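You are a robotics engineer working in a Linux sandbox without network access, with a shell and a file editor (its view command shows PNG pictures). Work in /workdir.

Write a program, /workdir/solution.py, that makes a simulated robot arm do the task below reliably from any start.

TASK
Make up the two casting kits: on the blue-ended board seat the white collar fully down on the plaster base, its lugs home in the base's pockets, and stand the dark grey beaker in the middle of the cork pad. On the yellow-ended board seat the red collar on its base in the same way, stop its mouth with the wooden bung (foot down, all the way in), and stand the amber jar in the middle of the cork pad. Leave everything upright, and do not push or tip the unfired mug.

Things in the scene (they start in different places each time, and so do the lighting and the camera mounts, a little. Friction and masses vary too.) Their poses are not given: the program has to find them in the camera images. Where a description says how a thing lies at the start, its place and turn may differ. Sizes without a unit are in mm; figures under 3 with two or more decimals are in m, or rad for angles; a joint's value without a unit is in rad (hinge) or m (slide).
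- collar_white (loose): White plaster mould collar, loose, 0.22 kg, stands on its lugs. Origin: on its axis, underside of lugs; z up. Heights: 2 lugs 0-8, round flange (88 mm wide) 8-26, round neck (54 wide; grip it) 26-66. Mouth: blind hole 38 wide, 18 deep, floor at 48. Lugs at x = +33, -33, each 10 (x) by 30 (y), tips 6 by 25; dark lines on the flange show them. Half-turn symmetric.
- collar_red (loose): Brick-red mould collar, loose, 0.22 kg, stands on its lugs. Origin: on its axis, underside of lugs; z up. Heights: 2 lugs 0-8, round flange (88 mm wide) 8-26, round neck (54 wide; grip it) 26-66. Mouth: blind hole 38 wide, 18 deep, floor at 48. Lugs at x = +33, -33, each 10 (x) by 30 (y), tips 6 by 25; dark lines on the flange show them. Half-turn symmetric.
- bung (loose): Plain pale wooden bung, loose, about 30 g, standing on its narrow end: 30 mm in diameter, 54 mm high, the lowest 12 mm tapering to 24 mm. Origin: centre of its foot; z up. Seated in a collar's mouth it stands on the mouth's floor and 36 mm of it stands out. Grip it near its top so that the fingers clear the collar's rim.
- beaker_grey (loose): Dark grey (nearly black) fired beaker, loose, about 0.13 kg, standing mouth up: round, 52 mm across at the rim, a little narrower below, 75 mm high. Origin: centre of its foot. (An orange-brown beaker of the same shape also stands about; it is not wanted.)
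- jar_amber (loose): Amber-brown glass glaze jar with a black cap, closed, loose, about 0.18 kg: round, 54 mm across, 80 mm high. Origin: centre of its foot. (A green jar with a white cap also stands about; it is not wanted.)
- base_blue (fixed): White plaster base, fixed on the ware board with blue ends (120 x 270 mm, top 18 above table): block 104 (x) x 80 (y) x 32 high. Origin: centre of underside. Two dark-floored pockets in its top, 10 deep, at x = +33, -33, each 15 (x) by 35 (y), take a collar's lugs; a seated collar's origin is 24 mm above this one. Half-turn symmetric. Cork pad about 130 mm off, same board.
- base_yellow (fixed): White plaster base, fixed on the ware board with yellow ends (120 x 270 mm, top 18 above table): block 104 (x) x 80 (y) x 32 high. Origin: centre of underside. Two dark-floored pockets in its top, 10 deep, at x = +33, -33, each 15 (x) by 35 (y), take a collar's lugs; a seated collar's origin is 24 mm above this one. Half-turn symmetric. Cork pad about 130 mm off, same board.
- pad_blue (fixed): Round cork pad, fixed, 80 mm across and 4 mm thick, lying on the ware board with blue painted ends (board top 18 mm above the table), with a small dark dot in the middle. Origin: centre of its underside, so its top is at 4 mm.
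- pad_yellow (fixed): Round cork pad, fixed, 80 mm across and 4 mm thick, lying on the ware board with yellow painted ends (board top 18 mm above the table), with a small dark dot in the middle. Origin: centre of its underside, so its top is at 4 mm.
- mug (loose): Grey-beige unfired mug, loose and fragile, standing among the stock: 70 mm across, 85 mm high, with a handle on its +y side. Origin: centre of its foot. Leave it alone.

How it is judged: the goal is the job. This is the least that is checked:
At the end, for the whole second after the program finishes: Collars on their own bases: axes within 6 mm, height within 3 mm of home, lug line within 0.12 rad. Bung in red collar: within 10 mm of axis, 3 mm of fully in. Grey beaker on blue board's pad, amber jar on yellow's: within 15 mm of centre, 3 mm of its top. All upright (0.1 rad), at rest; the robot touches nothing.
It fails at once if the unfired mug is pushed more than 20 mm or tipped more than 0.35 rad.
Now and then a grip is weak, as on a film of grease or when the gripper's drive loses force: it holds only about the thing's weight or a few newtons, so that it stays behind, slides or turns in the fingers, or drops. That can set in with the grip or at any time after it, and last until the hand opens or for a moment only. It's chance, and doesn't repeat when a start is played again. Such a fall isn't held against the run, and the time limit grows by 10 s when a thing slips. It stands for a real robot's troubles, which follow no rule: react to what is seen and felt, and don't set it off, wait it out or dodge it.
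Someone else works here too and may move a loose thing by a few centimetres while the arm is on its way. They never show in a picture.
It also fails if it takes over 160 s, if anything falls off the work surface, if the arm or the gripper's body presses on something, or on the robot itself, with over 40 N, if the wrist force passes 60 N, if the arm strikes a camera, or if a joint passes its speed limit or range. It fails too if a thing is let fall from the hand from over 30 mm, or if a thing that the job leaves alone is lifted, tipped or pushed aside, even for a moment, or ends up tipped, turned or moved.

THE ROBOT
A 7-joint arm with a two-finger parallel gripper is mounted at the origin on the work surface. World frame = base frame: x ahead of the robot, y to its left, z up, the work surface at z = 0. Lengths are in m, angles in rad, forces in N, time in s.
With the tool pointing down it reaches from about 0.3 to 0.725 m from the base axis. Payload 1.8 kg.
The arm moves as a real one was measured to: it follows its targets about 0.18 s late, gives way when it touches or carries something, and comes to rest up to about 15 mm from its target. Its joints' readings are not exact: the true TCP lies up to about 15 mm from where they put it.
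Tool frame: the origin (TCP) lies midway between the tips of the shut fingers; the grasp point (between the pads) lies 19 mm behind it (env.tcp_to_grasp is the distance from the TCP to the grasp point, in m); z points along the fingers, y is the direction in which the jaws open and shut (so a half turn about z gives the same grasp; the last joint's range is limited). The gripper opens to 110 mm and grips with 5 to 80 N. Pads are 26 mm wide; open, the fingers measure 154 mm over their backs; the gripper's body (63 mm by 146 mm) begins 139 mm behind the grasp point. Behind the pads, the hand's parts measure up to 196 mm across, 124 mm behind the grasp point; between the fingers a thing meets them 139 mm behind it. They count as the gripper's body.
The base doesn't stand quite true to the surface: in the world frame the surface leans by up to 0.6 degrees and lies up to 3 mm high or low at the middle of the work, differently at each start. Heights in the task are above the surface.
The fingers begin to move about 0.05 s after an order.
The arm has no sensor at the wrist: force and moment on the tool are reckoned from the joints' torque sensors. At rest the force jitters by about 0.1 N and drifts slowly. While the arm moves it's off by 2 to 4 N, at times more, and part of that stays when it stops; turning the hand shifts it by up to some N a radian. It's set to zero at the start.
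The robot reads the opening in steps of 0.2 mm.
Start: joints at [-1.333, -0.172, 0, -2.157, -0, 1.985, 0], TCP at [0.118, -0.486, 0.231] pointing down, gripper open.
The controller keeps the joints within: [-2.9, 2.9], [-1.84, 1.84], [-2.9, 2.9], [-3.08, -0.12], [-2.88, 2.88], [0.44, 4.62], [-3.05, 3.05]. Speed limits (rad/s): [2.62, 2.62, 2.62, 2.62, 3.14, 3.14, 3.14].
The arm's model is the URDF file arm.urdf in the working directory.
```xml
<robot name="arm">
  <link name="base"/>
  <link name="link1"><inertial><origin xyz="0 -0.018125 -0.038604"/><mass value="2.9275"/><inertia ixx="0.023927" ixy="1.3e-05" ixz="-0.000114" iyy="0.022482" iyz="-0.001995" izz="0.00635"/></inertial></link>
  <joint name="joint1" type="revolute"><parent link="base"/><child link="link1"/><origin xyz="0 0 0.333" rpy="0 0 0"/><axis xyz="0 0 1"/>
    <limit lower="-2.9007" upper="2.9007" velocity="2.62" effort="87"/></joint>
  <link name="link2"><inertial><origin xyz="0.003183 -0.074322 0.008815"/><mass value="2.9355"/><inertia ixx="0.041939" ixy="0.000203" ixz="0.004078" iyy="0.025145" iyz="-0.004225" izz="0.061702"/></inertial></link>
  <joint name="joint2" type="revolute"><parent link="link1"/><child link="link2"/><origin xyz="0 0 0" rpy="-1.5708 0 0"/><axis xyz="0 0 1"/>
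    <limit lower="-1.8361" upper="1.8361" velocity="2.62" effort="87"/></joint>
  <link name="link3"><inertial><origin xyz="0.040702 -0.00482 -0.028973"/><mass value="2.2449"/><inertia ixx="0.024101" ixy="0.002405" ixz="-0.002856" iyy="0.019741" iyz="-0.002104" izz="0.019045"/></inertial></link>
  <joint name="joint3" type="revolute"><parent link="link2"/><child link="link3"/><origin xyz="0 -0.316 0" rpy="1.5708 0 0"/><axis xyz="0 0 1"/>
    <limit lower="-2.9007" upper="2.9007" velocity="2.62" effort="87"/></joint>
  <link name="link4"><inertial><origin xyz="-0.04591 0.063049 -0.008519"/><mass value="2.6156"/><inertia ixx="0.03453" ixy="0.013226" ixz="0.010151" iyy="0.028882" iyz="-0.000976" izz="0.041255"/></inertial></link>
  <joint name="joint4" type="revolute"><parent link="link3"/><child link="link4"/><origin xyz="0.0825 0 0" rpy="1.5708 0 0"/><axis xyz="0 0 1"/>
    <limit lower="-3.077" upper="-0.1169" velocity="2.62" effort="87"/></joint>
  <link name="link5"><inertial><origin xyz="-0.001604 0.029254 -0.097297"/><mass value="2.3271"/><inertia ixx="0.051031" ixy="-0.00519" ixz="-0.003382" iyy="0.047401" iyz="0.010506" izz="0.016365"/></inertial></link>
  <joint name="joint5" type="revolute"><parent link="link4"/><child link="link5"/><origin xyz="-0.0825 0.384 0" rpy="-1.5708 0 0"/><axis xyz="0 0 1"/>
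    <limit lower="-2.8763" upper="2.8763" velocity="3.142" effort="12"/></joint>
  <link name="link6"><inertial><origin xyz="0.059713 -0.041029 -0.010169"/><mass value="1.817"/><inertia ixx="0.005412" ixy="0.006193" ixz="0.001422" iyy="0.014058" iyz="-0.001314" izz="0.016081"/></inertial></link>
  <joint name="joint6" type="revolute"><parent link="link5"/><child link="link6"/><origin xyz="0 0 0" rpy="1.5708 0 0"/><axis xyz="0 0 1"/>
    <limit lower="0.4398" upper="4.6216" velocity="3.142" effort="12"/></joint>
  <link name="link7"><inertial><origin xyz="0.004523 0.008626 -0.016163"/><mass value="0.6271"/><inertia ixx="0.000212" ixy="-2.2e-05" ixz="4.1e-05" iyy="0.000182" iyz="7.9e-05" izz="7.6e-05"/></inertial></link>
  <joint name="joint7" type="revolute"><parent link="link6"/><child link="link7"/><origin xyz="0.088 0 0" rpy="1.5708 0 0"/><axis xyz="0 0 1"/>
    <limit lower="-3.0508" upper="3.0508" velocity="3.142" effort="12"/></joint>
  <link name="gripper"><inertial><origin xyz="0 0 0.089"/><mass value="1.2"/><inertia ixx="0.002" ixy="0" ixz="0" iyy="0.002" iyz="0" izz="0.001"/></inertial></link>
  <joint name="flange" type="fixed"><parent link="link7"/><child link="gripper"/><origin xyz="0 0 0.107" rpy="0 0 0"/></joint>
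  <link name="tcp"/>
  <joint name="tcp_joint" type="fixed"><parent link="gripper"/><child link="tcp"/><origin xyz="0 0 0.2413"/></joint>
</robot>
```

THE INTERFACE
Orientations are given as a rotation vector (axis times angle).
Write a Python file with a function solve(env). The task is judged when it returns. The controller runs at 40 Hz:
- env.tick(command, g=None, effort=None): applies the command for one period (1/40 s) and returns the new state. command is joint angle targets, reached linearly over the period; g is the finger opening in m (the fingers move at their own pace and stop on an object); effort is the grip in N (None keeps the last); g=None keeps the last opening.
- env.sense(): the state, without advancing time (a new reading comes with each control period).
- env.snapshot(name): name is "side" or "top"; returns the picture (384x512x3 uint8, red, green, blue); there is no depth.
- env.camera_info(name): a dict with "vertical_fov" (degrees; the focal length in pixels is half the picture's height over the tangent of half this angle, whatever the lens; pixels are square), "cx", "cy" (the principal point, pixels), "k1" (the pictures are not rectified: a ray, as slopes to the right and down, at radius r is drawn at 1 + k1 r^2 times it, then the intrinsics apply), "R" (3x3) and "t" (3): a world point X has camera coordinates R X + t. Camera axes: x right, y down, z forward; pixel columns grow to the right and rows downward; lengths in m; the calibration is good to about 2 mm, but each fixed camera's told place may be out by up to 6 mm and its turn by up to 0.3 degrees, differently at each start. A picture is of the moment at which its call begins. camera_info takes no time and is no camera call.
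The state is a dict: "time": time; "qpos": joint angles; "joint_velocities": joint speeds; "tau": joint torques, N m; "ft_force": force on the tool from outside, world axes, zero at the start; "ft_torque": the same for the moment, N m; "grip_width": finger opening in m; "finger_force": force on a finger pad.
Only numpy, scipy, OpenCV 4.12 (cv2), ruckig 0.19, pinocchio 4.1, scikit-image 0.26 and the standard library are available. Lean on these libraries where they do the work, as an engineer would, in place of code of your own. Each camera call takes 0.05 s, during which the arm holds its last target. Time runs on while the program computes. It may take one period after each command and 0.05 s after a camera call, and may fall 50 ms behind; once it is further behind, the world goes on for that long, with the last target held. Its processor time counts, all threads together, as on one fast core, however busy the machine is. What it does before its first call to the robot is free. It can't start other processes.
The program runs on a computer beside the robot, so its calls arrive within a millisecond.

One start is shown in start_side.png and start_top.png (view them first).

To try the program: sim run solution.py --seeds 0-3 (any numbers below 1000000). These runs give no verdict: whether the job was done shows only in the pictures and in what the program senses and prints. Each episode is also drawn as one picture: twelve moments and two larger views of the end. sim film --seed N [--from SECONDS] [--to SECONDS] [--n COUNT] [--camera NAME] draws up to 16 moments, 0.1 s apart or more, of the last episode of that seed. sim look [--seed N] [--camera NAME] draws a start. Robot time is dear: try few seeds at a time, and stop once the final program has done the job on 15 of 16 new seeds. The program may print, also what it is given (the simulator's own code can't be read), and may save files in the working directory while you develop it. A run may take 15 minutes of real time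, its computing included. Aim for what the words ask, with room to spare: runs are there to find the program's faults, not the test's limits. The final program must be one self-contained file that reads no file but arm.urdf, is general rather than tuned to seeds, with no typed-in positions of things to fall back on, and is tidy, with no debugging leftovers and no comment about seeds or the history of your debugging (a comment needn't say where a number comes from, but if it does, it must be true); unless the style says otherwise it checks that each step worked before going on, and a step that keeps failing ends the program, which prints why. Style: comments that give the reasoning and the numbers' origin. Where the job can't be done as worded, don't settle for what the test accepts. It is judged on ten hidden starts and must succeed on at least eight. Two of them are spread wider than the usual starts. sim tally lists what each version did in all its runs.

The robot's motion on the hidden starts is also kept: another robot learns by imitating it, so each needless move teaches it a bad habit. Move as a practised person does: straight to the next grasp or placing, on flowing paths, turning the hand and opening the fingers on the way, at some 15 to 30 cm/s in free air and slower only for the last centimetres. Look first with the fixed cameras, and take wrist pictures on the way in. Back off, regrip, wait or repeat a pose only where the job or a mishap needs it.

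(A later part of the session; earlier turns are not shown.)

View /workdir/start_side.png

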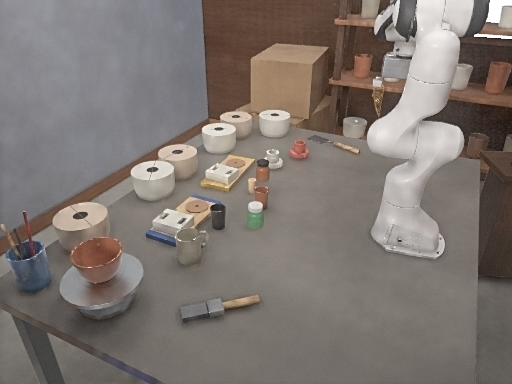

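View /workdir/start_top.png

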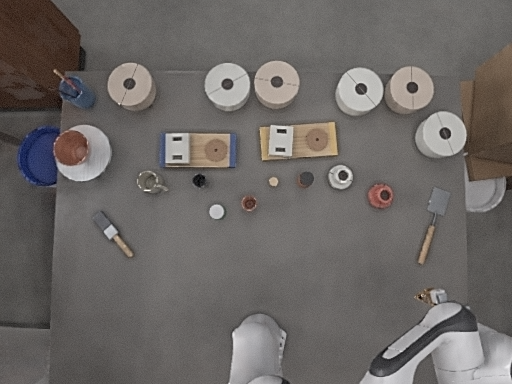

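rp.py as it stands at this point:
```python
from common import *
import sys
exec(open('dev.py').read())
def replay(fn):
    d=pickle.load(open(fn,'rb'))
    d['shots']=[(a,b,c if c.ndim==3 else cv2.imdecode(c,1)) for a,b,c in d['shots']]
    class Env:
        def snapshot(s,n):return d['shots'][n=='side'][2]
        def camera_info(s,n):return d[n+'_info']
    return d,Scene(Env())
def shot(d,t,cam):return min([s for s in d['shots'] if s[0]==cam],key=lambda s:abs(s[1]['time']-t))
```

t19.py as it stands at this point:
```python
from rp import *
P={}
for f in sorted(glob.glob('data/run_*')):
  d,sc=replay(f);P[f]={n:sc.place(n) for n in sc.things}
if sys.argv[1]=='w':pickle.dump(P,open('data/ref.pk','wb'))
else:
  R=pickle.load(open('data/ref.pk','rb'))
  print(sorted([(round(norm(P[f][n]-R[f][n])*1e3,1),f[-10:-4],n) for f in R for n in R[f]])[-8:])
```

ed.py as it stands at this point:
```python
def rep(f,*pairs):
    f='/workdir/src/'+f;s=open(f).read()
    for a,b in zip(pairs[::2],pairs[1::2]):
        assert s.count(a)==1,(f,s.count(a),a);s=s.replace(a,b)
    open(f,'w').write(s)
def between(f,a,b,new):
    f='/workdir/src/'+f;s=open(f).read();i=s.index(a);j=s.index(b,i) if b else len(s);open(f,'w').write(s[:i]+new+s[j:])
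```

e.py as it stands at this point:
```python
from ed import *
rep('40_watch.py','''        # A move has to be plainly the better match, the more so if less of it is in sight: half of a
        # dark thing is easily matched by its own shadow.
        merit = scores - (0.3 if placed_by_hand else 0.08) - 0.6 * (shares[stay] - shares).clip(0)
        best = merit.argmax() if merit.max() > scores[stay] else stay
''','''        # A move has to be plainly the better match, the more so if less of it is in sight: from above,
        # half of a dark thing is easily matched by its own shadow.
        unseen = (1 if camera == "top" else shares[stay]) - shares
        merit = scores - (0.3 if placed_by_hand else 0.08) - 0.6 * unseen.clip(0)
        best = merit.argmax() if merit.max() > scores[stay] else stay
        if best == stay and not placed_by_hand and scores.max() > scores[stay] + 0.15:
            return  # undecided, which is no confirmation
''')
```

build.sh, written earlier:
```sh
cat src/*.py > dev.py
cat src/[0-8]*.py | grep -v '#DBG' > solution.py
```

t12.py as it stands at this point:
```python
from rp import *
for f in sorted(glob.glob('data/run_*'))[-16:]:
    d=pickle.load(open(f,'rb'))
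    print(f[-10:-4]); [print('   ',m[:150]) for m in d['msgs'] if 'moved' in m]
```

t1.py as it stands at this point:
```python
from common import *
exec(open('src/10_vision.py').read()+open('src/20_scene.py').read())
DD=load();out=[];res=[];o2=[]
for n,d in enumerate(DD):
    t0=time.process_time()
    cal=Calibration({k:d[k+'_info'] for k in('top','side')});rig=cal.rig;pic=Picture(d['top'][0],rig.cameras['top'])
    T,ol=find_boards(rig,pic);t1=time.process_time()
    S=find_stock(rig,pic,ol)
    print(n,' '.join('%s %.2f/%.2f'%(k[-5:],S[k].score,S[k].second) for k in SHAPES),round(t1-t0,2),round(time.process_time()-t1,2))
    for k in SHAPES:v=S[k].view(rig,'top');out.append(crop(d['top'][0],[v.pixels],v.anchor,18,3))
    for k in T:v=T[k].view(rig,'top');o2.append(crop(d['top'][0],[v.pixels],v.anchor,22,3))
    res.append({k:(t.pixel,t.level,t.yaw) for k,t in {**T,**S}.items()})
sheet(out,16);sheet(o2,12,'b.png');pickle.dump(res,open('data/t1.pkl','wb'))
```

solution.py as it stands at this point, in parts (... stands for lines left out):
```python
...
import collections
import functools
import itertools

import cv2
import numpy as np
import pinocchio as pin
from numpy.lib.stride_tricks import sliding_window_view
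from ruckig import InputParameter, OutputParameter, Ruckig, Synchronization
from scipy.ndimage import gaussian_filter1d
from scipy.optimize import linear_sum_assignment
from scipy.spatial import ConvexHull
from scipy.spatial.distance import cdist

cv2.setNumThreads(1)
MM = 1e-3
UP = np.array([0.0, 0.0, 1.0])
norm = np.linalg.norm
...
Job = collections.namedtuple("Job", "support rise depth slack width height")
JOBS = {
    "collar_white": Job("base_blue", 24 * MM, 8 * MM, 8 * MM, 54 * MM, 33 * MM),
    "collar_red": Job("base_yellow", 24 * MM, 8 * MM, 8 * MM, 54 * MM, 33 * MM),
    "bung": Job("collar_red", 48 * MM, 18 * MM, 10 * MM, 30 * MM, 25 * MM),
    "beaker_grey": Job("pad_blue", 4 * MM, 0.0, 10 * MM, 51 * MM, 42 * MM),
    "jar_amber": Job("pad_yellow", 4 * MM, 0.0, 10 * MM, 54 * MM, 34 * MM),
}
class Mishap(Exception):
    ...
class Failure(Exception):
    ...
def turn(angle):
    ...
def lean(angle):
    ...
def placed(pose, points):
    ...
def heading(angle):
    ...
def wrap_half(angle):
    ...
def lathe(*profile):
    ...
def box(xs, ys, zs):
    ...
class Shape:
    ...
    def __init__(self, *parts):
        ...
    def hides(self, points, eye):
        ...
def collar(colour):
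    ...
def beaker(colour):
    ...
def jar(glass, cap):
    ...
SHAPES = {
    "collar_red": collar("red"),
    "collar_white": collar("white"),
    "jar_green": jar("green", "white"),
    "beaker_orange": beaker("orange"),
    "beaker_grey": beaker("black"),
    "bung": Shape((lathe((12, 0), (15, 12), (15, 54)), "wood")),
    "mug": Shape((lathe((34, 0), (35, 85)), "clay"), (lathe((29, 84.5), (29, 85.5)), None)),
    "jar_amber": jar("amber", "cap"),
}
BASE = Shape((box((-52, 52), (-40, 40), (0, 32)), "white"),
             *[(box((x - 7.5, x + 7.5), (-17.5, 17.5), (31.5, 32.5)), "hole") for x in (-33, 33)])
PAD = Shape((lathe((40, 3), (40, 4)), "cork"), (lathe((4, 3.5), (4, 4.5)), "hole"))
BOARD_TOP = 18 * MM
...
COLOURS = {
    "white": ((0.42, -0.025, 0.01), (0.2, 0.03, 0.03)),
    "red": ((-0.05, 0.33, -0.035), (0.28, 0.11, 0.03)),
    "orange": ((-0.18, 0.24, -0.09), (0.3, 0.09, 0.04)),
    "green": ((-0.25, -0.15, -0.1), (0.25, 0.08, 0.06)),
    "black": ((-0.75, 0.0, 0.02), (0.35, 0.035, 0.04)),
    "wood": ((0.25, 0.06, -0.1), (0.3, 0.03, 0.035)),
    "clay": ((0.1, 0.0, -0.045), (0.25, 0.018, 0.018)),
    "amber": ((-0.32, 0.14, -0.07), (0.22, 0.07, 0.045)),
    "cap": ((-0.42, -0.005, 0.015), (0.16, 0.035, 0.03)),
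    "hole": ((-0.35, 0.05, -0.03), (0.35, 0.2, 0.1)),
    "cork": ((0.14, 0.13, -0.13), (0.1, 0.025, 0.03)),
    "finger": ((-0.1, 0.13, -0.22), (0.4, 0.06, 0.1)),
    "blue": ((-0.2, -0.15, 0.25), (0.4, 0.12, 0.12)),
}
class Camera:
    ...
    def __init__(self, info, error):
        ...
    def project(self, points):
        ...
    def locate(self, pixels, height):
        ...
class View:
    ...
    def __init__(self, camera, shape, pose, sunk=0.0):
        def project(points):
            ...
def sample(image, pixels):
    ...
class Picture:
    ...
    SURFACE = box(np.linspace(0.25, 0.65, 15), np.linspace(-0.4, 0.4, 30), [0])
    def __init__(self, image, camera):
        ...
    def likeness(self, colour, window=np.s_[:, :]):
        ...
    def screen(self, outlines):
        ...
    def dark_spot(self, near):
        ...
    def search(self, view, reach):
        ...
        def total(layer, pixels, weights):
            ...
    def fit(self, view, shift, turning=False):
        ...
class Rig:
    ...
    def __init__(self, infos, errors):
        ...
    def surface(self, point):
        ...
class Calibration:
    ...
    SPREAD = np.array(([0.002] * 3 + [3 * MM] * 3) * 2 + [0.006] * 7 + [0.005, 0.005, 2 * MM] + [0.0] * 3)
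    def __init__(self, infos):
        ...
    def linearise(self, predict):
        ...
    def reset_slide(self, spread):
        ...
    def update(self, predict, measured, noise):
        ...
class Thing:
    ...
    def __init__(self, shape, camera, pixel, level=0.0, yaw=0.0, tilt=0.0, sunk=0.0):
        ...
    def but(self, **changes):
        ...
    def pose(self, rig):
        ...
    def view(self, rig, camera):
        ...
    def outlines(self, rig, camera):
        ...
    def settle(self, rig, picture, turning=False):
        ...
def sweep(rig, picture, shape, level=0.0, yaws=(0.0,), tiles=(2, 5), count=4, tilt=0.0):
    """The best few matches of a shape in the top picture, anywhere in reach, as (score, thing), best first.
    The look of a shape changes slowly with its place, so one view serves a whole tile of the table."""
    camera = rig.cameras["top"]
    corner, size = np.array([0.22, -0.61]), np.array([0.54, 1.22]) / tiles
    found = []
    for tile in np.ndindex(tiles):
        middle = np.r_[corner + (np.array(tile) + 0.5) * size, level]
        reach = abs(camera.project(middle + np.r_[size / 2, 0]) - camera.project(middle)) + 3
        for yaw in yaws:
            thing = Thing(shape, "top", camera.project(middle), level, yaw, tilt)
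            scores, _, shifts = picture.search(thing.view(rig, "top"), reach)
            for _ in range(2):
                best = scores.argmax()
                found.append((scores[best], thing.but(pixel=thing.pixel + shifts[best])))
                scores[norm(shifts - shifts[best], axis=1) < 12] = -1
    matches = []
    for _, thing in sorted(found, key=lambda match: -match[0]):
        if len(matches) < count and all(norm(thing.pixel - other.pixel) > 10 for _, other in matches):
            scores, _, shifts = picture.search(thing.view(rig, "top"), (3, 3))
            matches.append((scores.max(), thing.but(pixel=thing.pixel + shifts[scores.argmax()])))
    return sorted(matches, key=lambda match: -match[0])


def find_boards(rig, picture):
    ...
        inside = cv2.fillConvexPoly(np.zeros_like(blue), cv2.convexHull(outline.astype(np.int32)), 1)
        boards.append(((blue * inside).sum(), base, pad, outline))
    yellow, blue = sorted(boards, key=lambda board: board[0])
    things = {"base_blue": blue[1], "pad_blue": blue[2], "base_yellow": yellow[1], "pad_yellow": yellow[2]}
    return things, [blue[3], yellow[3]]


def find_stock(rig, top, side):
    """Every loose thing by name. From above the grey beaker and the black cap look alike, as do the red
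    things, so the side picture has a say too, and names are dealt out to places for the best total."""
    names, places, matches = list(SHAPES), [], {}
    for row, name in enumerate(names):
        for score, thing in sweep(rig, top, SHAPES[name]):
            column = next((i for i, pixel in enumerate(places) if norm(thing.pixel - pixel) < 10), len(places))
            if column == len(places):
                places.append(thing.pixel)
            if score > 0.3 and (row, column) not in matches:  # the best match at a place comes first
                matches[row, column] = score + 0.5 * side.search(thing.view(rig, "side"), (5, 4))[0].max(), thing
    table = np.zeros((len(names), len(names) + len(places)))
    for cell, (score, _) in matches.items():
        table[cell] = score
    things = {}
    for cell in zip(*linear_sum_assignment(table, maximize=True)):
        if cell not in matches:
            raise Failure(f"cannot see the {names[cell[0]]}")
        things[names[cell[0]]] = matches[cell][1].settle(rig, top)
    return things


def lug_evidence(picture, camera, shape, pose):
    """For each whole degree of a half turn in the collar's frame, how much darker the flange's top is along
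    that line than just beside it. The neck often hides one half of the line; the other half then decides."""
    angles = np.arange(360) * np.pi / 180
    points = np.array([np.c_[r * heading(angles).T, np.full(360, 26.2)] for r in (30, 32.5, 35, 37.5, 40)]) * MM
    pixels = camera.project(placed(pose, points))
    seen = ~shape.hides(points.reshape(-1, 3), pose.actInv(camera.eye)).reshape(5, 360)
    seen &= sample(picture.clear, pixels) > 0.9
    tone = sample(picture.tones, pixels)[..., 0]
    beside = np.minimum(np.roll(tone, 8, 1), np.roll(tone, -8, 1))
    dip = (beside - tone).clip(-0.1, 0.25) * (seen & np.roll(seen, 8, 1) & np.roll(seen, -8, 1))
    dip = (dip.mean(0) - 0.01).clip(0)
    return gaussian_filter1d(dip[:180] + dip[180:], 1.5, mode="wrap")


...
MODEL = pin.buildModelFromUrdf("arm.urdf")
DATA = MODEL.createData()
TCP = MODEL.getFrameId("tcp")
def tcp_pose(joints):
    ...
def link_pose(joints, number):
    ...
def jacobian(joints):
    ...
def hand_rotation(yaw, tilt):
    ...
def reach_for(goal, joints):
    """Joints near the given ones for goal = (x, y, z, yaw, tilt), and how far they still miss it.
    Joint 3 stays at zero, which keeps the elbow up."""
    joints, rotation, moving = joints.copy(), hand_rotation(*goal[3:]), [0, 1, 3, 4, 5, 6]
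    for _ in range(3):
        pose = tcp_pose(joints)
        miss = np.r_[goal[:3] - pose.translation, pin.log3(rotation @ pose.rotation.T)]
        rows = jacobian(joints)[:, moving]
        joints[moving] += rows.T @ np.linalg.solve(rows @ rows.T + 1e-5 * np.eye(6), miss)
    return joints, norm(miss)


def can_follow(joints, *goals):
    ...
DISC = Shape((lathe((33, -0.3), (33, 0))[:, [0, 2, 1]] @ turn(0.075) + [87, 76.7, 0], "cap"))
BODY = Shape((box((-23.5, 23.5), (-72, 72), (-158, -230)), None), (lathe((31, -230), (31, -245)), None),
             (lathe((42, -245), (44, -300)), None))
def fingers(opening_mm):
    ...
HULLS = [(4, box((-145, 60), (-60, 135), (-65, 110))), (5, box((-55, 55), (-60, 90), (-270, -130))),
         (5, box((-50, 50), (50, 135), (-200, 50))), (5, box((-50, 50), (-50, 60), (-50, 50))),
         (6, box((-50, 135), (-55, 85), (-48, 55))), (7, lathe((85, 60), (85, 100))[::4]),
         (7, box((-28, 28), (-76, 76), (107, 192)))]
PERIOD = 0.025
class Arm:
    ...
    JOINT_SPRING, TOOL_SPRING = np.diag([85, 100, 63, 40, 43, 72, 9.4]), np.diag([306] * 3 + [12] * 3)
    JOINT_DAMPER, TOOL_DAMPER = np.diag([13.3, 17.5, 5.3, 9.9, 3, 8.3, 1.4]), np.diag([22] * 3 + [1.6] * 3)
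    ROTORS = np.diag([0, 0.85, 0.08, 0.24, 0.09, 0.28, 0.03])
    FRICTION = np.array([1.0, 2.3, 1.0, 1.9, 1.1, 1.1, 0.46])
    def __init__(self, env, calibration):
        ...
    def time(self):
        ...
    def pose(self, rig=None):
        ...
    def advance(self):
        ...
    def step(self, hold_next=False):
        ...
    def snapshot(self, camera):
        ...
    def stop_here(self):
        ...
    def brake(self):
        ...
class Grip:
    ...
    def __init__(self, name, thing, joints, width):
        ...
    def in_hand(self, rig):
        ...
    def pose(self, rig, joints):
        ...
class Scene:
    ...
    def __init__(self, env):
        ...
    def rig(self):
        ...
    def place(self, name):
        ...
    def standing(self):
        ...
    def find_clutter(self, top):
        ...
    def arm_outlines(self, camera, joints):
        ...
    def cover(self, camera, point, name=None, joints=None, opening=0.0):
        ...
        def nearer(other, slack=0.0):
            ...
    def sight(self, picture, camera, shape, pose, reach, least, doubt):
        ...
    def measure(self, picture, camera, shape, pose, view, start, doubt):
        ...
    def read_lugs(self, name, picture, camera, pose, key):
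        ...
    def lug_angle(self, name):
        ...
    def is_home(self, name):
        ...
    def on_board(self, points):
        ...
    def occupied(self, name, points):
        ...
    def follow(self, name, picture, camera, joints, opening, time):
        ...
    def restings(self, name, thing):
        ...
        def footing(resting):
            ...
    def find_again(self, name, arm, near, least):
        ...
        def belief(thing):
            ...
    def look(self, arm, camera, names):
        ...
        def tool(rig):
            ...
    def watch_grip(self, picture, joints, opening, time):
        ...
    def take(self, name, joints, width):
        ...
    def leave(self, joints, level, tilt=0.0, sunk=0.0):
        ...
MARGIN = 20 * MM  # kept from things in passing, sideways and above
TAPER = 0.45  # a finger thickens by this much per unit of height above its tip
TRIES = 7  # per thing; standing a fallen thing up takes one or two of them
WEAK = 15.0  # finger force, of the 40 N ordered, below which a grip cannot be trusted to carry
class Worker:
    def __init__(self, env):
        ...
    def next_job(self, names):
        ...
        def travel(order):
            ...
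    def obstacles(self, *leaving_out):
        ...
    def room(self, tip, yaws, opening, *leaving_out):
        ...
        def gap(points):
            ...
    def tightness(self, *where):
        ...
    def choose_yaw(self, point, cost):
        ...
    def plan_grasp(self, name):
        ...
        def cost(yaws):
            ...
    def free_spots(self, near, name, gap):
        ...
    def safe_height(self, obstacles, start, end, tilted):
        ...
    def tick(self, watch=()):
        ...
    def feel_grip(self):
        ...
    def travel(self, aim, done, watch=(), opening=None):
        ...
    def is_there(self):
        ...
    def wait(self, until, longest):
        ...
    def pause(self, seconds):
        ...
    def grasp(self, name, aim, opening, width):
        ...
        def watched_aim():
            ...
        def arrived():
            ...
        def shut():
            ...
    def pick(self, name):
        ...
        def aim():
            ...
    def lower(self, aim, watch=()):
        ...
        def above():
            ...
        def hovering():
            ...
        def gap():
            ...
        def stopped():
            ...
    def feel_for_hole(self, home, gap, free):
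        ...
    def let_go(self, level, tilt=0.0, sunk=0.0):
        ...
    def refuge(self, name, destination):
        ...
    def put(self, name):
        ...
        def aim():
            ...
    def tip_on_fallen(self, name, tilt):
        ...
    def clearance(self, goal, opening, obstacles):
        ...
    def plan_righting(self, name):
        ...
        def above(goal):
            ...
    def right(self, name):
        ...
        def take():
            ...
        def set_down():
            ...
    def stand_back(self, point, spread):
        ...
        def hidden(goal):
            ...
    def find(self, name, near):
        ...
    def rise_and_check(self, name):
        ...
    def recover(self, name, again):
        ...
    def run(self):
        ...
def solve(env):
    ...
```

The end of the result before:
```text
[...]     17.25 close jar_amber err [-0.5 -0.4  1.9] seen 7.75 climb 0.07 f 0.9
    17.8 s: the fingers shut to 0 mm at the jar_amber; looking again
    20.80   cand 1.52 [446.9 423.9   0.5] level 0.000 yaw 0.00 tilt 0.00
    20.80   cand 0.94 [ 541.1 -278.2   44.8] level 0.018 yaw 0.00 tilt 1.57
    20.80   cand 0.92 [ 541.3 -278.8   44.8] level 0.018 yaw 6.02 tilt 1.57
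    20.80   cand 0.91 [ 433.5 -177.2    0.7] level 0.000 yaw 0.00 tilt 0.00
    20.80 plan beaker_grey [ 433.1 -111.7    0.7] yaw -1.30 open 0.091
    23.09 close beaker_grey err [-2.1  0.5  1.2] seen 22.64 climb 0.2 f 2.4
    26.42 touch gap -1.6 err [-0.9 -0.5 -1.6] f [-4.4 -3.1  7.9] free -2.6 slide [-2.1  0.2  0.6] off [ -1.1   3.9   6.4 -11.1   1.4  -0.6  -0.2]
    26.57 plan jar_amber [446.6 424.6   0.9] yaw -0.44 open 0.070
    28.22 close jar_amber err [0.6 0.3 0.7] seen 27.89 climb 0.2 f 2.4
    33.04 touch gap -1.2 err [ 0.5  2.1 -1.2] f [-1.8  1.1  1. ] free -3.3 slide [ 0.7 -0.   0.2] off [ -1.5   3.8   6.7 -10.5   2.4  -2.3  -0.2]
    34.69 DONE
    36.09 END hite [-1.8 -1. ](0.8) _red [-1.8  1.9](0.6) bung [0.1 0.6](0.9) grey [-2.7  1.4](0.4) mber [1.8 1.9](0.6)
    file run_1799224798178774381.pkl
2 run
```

```bash
cd /workdir && cat > t22.py <<'E'
from rp import *
d,sc=replay('data/run_1799224798178774381.pkl');rig=Calibration({c:d[c+'_info'] for c in('top','side')}).rig
top,side=(Picture(d['shots'][i][2],rig.cameras[c]) for i,c in enumerate(('top','side')));top.screen(sc.boards)
for n in ('jar_amber','beaker_grey'):
  for s,t in sweep(rig,top,SHAPES[n],count=6):print(n,round(s,2),t.pose(rig).translation*1e3,side.search(t.view(rig,'side'),(5,4))[0].max())
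L=[]
for p in([.4316,-.1467,.04],[.447,.424,.04]):
  for i,c in enumerate(('top','side')):
    L.append(crop(d['shots'][i][2],[sc.things['jar_amber'].view(rig,c).pixels[::2]],rig.cameras[c].project(np.array(p)),36,5))
sheet(L,4)
E
python3 t22.py
```

View /workdir/a.png

```text
jar_amber 0.59 [ 439.7 -140.9    0. ] 0.08609015
jar_amber 0.53 [455.7 435.2   0. ] 0.39098528
jar_amber 0.51 [405.6  79.1   0. ] 0.06964234
jar_amber 0.5 [409.9 -12.8   0. ] 0.07351557
jar_amber 0.43 [ 564.9 -502.9    0. ] 0.31466717
jar_amber 0.38 [460.  360.6   0. ] 0.039402463
beaker_grey 0.87 [441.5 -98.   -0. ] 0.8063317
beaker_grey 0.61 [ 439.8 -137.8   -0. ] 0.8785819
beaker_grey 0.58 [455.9 428.9  -0. ] 0.29536375
beaker_grey 0.58 [621.1 506.5  -0. ] 0.095181555
beaker_grey 0.56 [703.7 529.   -0. ] -0.2029502
beaker_grey 0.52 [399.3  28.   -0. ] 0.12343458
```

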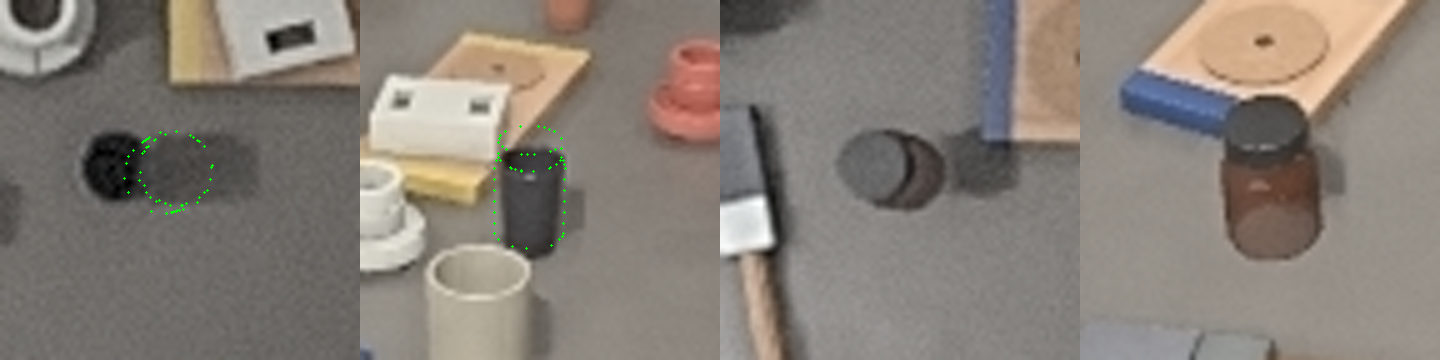

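```bash
cd /workdir && cat > t23.py <<'E'
from rp import *
starts=[]
for f in sorted(glob.glob('data/run_*')):
    d=pickle.load(open(f,'rb'));starts.append((f[-10:-4],{c:d[c+'_info'] for c in('top','side')},[c if c.ndim==3 else cv2.imdecode(c,1) for _,_,c in d['shots'][:2]]))
C=load();print(C[0].keys(),C[-1].keys())
pickle.dump(starts,open('data/starts.pk','wb'))
E
python3 t23.py; grep -n "load()" t*.py v*.py | head -3; sed -n 1,12p t4.py
```

```text
dict_keys(['top', 'top_info', 'side', 'side_info', 's']) dict_keys(['top_info', 'side_info', 'top', 'side', 'log', 'shots'])
t1.py:3:DD=load();out=[];res=[];o2=[]
t2.py:4:DD=load();R=pickle.load(open('data/t1.pkl','rb'));col=collections.defaultdict(list);out=[];E=collections.defaultdict(list);MG=collections.defaultdict(list)
t23.py:5:C=load();print(C[0].keys(),C[-1].keys())
from t3 import *
from scipy.optimize import least_squares
DD=load('data/ex2_*');EP=[]
for d in DD:
    cal,T=stereo(d);EP.append((cal,[(nm,s,Picture(im,cal.rig.cameras[nm])) for nm,s,im in d['shots'] if s['time']>1.5]))
def body(p):return Shape((box((-p[0],p[0]),(-p[1],p[1]),(-158,-158-p[2])),None),(lathe((31,-158-p[2]),(31,-245)),None),(lathe((42,-245),(44,-300)),None))
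def fingers(p,w):
    f=np.vstack([box((-p[0],p[0]),(0,p[1]),[0]),box((-p[0],p[0]),(0,p[2]),[-70]),box((-p[0],p[0]),(0,p[3]),[-p[4]])])+[0,w/2,0]
    c=box((-p[5],p[5]),(p[6],p[7]),(-p[4],-p[8]))+[0,w/2,0]
    return Shape(*[(x*[1,s,1],None) for x in(f,c) for s in(1,-1)])
def disc(p):
    return Shape((lathe((p[0],-.3),(p[0],0))@(np.array([[1,0,0],[0,0,1],[0,-1,0.]])@np.eye(3)).T@turn(-p[1]/100).T*[p[4]/100,1,1]+[p[2],p[3],0],None))
```

```bash
cd /workdir && cat > t24.py <<'E'
from rp import *
starts=pickle.load(open('data/starts.pk','rb'))+[('cap%d'%i,{c:d[c+'_info'] for c in('top','side')},[d['top'],d['side']]) for i,d in enumerate(load())]
R=[];seen=set();T=0
for tag,infos,ims in starts:
    k=infos['top']['t'].round(5).tobytes()
    if k in seen:continue
    seen.add(k);rig=Calibration(infos).rig;top,side=(Picture(im,rig.cameras[c]) for im,c in zip(ims,('top','side')));th,boards=find_boards(rig,top);top.screen(boards);r={}
    for n,sh in SHAPES.items():
        r[n]=[]
        for rank,(s,t) in enumerate(sweep(rig,top,sh,count=12)):
            v=t.view(rig,'top');q=top.fit(v,(0,0))[2]/v.lengths.sum();v2=t.view(rig,'side');ss,_,sf=side.search(v2,(5,4));q2=side.fit(v2,sf[ss.argmax()])[2]/v2.lengths.sum()
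            r[n].append([*t.pose(rig).translation[:2],s,q,ss.max(),q2])
        r[n]=np.array(r[n])
    R.append((tag,r))
pickle.dump(R,open('data/cands.pk','wb'));print(len(R))
E
python3 t24.py; cat > t25.py <<'E'
from rp import *
np.set_printoptions(precision=2)
R=pickle.load(open('data/cands.pk','rb'))
def assign(r,w,ban=None):
    places=[];M={}
    for row,n in enumerate(r):
        for i,c in enumerate(r[n]):
            col=next((j for j,p in enumerate(places) if norm(c[:2]-p)<.036),len(places))
            if col==len(places):places.append(c[:2])
            if ban and n==ban[0] and norm(c[:2]-ban[1])<.036:continue
            if (row,col) not in M:M[row,col]=c[2:]@w,c
    t=np.zeros((8,8+len(places)))
    for k,v in M.items():t[k]=v[0]
    a=linear_sum_assignment(t,maximize=True);return t[a].sum(),{n:M[k][1] for n,k in zip(r,zip(*a)) if k in M}
truth=[assign(r,[1,.5,1,.5])[1] for _,r in R]
for w in([1,0,.5,0],[1,0,1,0],[1,.5,.5,0],[1,.5,.5,.25],[1,.5,1,.5],[1,1,.7,.7]):
    out=[]
    for (tag,r),tr in zip(R,truth):
        for n in r:
            out.append((round((sum(c[2:]@w for c in tr.values())-assign(r,w,(n,tr[n][:2]))[0])/norm(w),2),tag,n))
    print(w,[(float(a),b,c) for a,b,c in sorted(out)[:7]])
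for n in R[0][1]:print(n,np.min([t[n][2:] for t in truth],0),np.median([t[n][2:] for t in truth],0),max([int(np.argmin(norm(r[n][:,:2]-t[n][:2],axis=1))) for (_,r),t in zip(R,truth)]))
E
python3 t25.py
```

```text
Traceback (most recent call last):
  File "/workdir/t24.py", line 7, in <module>
    seen.add(k);rig=Calibration(infos).rig;top,side=(Picture(im,rig.cameras[c]) for im,c in zip(ims,('top','side')));th,boards=find_boards(rig,top);top.screen(boards);r={}
                                           ^^^^^^^^
  File "/workdir/t24.py", line 7, in <genexpr>
    seen.add(k);rig=Calibration(infos).rig;top,side=(Picture(im,rig.cameras[c]) for im,c in zip(ims,('top','side')));th,boards=find_boards(rig,top);top.screen(boards);r={}
                                                     ~~~~~~~^^^^^^^^^^^^^^^^^^^
  File "<string>", line 249, in __init__
AttributeError: 'list' object has no attribute 'astype'
Traceback (most recent call last):
  File "/workdir/t25.py", line 3, in <module>
    R=pickle.load(open('data/cands.pk','rb'))
                  ~~~~^^^^^^^^^^^^^^^^^^^^^^
FileNotFoundError: [Errno 2] No such file or directory: 'data/cands.pk'
```

```bash
cd /workdir && sed -i "s/\[d\['top'\],d\['side'\]\])/[d[c][0] if isinstance(d[c],list) else d[c] for c in('top','side')])/" t24.py && python3 t24.py && python3 t25.py
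```

```text
76
[1, 0, 0.5, 0] [(0.08, 'cap31', 'beaker_grey'), (0.09, '774381', 'jar_amber'), (0.19, 'cap13', 'jar_amber'), (0.2, '774381', 'beaker_grey'), (0.23, '269500', 'beaker_grey'), (0.25, 'cap14', 'jar_amber'), (0.29, '342011', 'beaker_grey')]
[1, 0, 1, 0] [(0.07, 'cap31', 'beaker_grey'), (0.12, '774381', 'jar_amber'), (0.13, '774381', 'beaker_grey'), (0.2, '655881', 'collar_white'), (0.22, 'cap29', 'collar_white'), (0.23, '342011', 'beaker_grey'), (0.25, '828411', 'collar_white')]
[1, 0.5, 0.5, 0] [(0.13, 'cap31', 'beaker_grey'), (0.2, '774381', 'beaker_grey'), (0.2, '774381', 'jar_amber'), (0.22, 'cap13', 'jar_amber'), (0.29, '269500', 'beaker_grey'), (0.31, '342011', 'beaker_grey'), (0.31, 'cap14', 'jar_amber')]
[1, 0.5, 0.5, 0.25] [(0.11, 'cap31', 'beaker_grey'), (0.17, '774381', 'beaker_grey'), (0.23, '774381', 'jar_amber'), (0.28, 'cap13', 'jar_amber'), (0.3, '342011', 'beaker_grey'), (0.31, '269500', 'beaker_grey'), (0.35, 'cap18', 'beaker_grey')]
[1, 0.5, 1, 0.5] [(0.09, 'cap31', 'beaker_grey'), (0.1, '774381', 'beaker_grey'), (0.23, '342011', 'beaker_grey'), (0.24, 'cap18', 'beaker_grey'), (0.27, '774381', 'jar_amber'), (0.3, 'cap0', 'beaker_orange'), (0.34, '655881', 'collar_white')]
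[1, 1, 0.7, 0.7] [(0.11, '774381', 'beaker_grey'), (0.11, 'cap31', 'beaker_grey'), (0.23, 'cap18', 'beaker_grey'), (0.24, '342011', 'beaker_grey'), (0.33, '774381', 'jar_amber'), (0.35, 'cap0', 'beaker_orange'), (0.38, '269500', 'beaker_grey')]
collar_red [0.6  0.27 0.33 0.18] [0.83 0.38 0.67 0.36] 0
collar_white [0.83 0.3  0.43 0.3 ] [0.95 0.42 0.8  0.43] 0
jar_green [0.88 0.5  0.46 0.39] [0.98 0.59 0.79 0.59] 0
beaker_orange [0.44 0.22 0.28 0.28] [0.66 0.34 0.71 0.39] 1
beaker_grey [0.65 0.23 0.38 0.3 ] [0.85 0.34 0.85 0.45] 2
bung [0.74 0.54 0.07 0.23] [1.02 0.62 0.75 0.5 ] 0
mug [0.48 0.26 0.36 0.26] [0.64 0.5  0.67 0.39] 0
jar_amber [0.53 0.35 0.32 0.39] [0.81 0.42 0.67 0.53] 1
```

```bash
cd /workdir && cat >> t25.py <<'E'
print(sorted(round(np.sort(cdist(*[[c[:2] for c in t.values()]]*2).ravel())[8]*1e3) for t in truth)[:8])
for (tag,r),t in zip(R,truth):
    if tag in('cap31','774381','342011','cap13'):print(tag,r['beaker_grey'][:3],r['jar_amber'][:3],sep='\n')
E
python3 t25.py | tail -30
```

```text
jar_amber [0.53 0.35 0.32 0.39] [0.81 0.42 0.67 0.53] 1
[68, 71, 71, 73, 74, 75, 76, 78]
342011
[[ 0.47 -0.36  0.86  0.27  0.38  0.35]
 [ 0.42 -0.15  0.8   0.28  0.34  0.36]
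 [ 0.72  0.54  0.54  0.18 -0.23  0.09]]
[[ 0.42 -0.14  0.89  0.47  0.68  0.5 ]
 [ 0.43 -0.21  0.6   0.21  0.36  0.63]
 [ 0.4   0.2   0.47  0.25  0.07  0.28]]
774381
[[ 0.44 -0.1   0.87  0.3   0.81  0.43]
 [ 0.44 -0.14  0.61  0.26  0.88  0.53]
 [ 0.46  0.43  0.58  0.23  0.3   0.28]]
[[ 0.44 -0.14  0.59  0.24  0.09  0.22]
 [ 0.46  0.44  0.53  0.54  0.39  0.39]
 [ 0.41  0.08  0.51  0.4   0.07  0.3 ]]
cap13
[[ 0.45 -0.2   0.82  0.33  0.88  0.48]
 [ 0.41 -0.06  0.63  0.22  0.21  0.15]
 [ 0.43 -0.24  0.62  0.21  0.34  0.17]]
[[ 0.41 -0.06  0.64  0.3   0.08  0.23]
 [ 0.45 -0.44  0.64  0.43  0.51  0.56]
 [ 0.36  0.14  0.6   0.21 -0.03  0.1 ]]
cap31
[[ 0.43 -0.15  0.84  0.3   0.28  0.29]
 [ 0.48 -0.28  0.68  0.33  0.66  0.34]
 [ 0.42 -0.06  0.62  0.23  0.04  0.31]]
[[ 0.43 -0.14  0.87  0.51  0.74  0.5 ]
 [ 0.43 -0.21  0.66  0.25  0.39  0.25]
 [ 0.42 -0.06  0.59  0.31  0.09  0.18]]
```

```bash
cd /workdir && python3 t19.py w; cat > e.py <<'E'
from ed import *
between('20_scene.py','def find_stock','def lug_evidence','''def find_stock(rig, top, side):
    """Every loose thing by name. From above the grey beaker, the black cap and a shadow look alike, as do the
    red things. So the side picture has a say too, as has the fit of the edges, which are soft on a shadow;
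    and names are dealt out to places for the best total in which no two things overlap."""

    def evidence(picture, view, reach):
        scores, _, shifts = picture.search(view, reach)
        return scores.max() + 0.5 * picture.fit(view, shifts[scores.argmax()])[2] / view.lengths.sum()

    deals = [(0.0, [])]
    for name, shape in SHAPES.items():
        matches = [(evidence(top, thing.view(rig, "top"), (1, 1)) + evidence(side, thing.view(rig, "side"), (5, 4)) / 2,
                    thing, thing.pose(rig).translation)
                   for score, thing in sweep(rig, top, shape, count=8) if score > 0.3]
        deals = [(total + score, dealt + [(thing, place)]) for total, dealt in deals for score, thing, place in matches
                 if all(norm(place - at) > shape.radius + other.shape.radius - 6 * MM for other, at in dealt)]
        deals = sorted(deals, key=lambda deal: -deal[0])[:100]
        if not deals:
            raise Failure(f"cannot see the {name}")
    return {name: thing.settle(rig, top) for name, (thing, _) in zip(SHAPES, deals[0][1])}


''')
rep('10_vision.py','from scipy.optimize import linear_sum_assignment\n','')
rep('20_scene.py','            for _ in range(2):\n                best','            for _ in range(3):\n                best')
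E
python3 e.py; sh build.sh; awk 'length>120{print FILENAME": "FNR": "length}' solution.py; python3 t19.py r; cat > t26.py <<'E'
from rp import *
starts=pickle.load(open('data/starts.pk','rb'))+[('cap%d'%i,{c:d[c+'_info'] for c in('top','side')},[d[c][0] if isinstance(d[c],list) else d[c] for c in('top','side')]) for i,d in enumerate(load())]
seen=set();L={'jar_amber':[],'beaker_grey':[]};T=[];W=[]
for tag,infos,ims in starts:
    k=infos['top']['t'].round(5).tobytes()
    if k in seen:continue
    seen.add(k)
    class Env:
        def snapshot(s,n):return ims[n=='side']
        def camera_info(s,n):return infos[n]
    t0=time.time();sc=Scene(Env());T.append(time.time()-t0);rig=sc.rig;S=Picture(ims[1],rig.cameras['side'])
    for n,t in sc.things.items():
        v=t.view(rig,'side');S.screen(sc.cover('side',sc.place(n),n));s,sh,_=S.search(v,(1,1))
        if n in SHAPES:W.append((round(float(s.max()/max(sh.max(),.3)),2),round(float(sh.max()),2),tag,n))
        if n in L:L[n].append(crop(ims[1],[v.pixels[::4]],v.anchor,20,2))
print(np.mean(T),sorted(W)[:10]);sheet(L['jar_amber']+L['beaker_grey'],19)
E
python3 t26.py
```

View /workdir/a.png

```text
[(np.float64(0.1), '774381', 'bung'), (np.float64(0.1), '774381', 'collar_red'), (np.float64(0.1), '774381', 'collar_white'), (np.float64(0.1), '774381', 'jar_green'), (np.float64(0.1), '774381', 'mug'), (np.float64(0.1), '774381', 'pad_blue'), (np.float64(0.1), '774381', 'pad_yellow'), (np.float64(568.3), '774381', 'jar_amber')]
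1.4091206192970276 [(0.26, 0.17, '588807', 'bung'), (0.32, 1.0, 'cap1', 'collar_red'), (0.41, 0.65, 'cap0', 'beaker_orange'), (0.42, 1.0, 'cap17', 'mug'), (0.43, 1.0, 'cap13', 'bung'), (0.44, 1.0, 'cap12', 'beaker_orange'), (0.45, 0.18, 'cap20', 'bung'), (0.46, 1.0, '823657', 'mug'), (0.47, 1.0, 'cap1', 'bung'), (0.48, 1.0, 'cap1', 'mug')]
```

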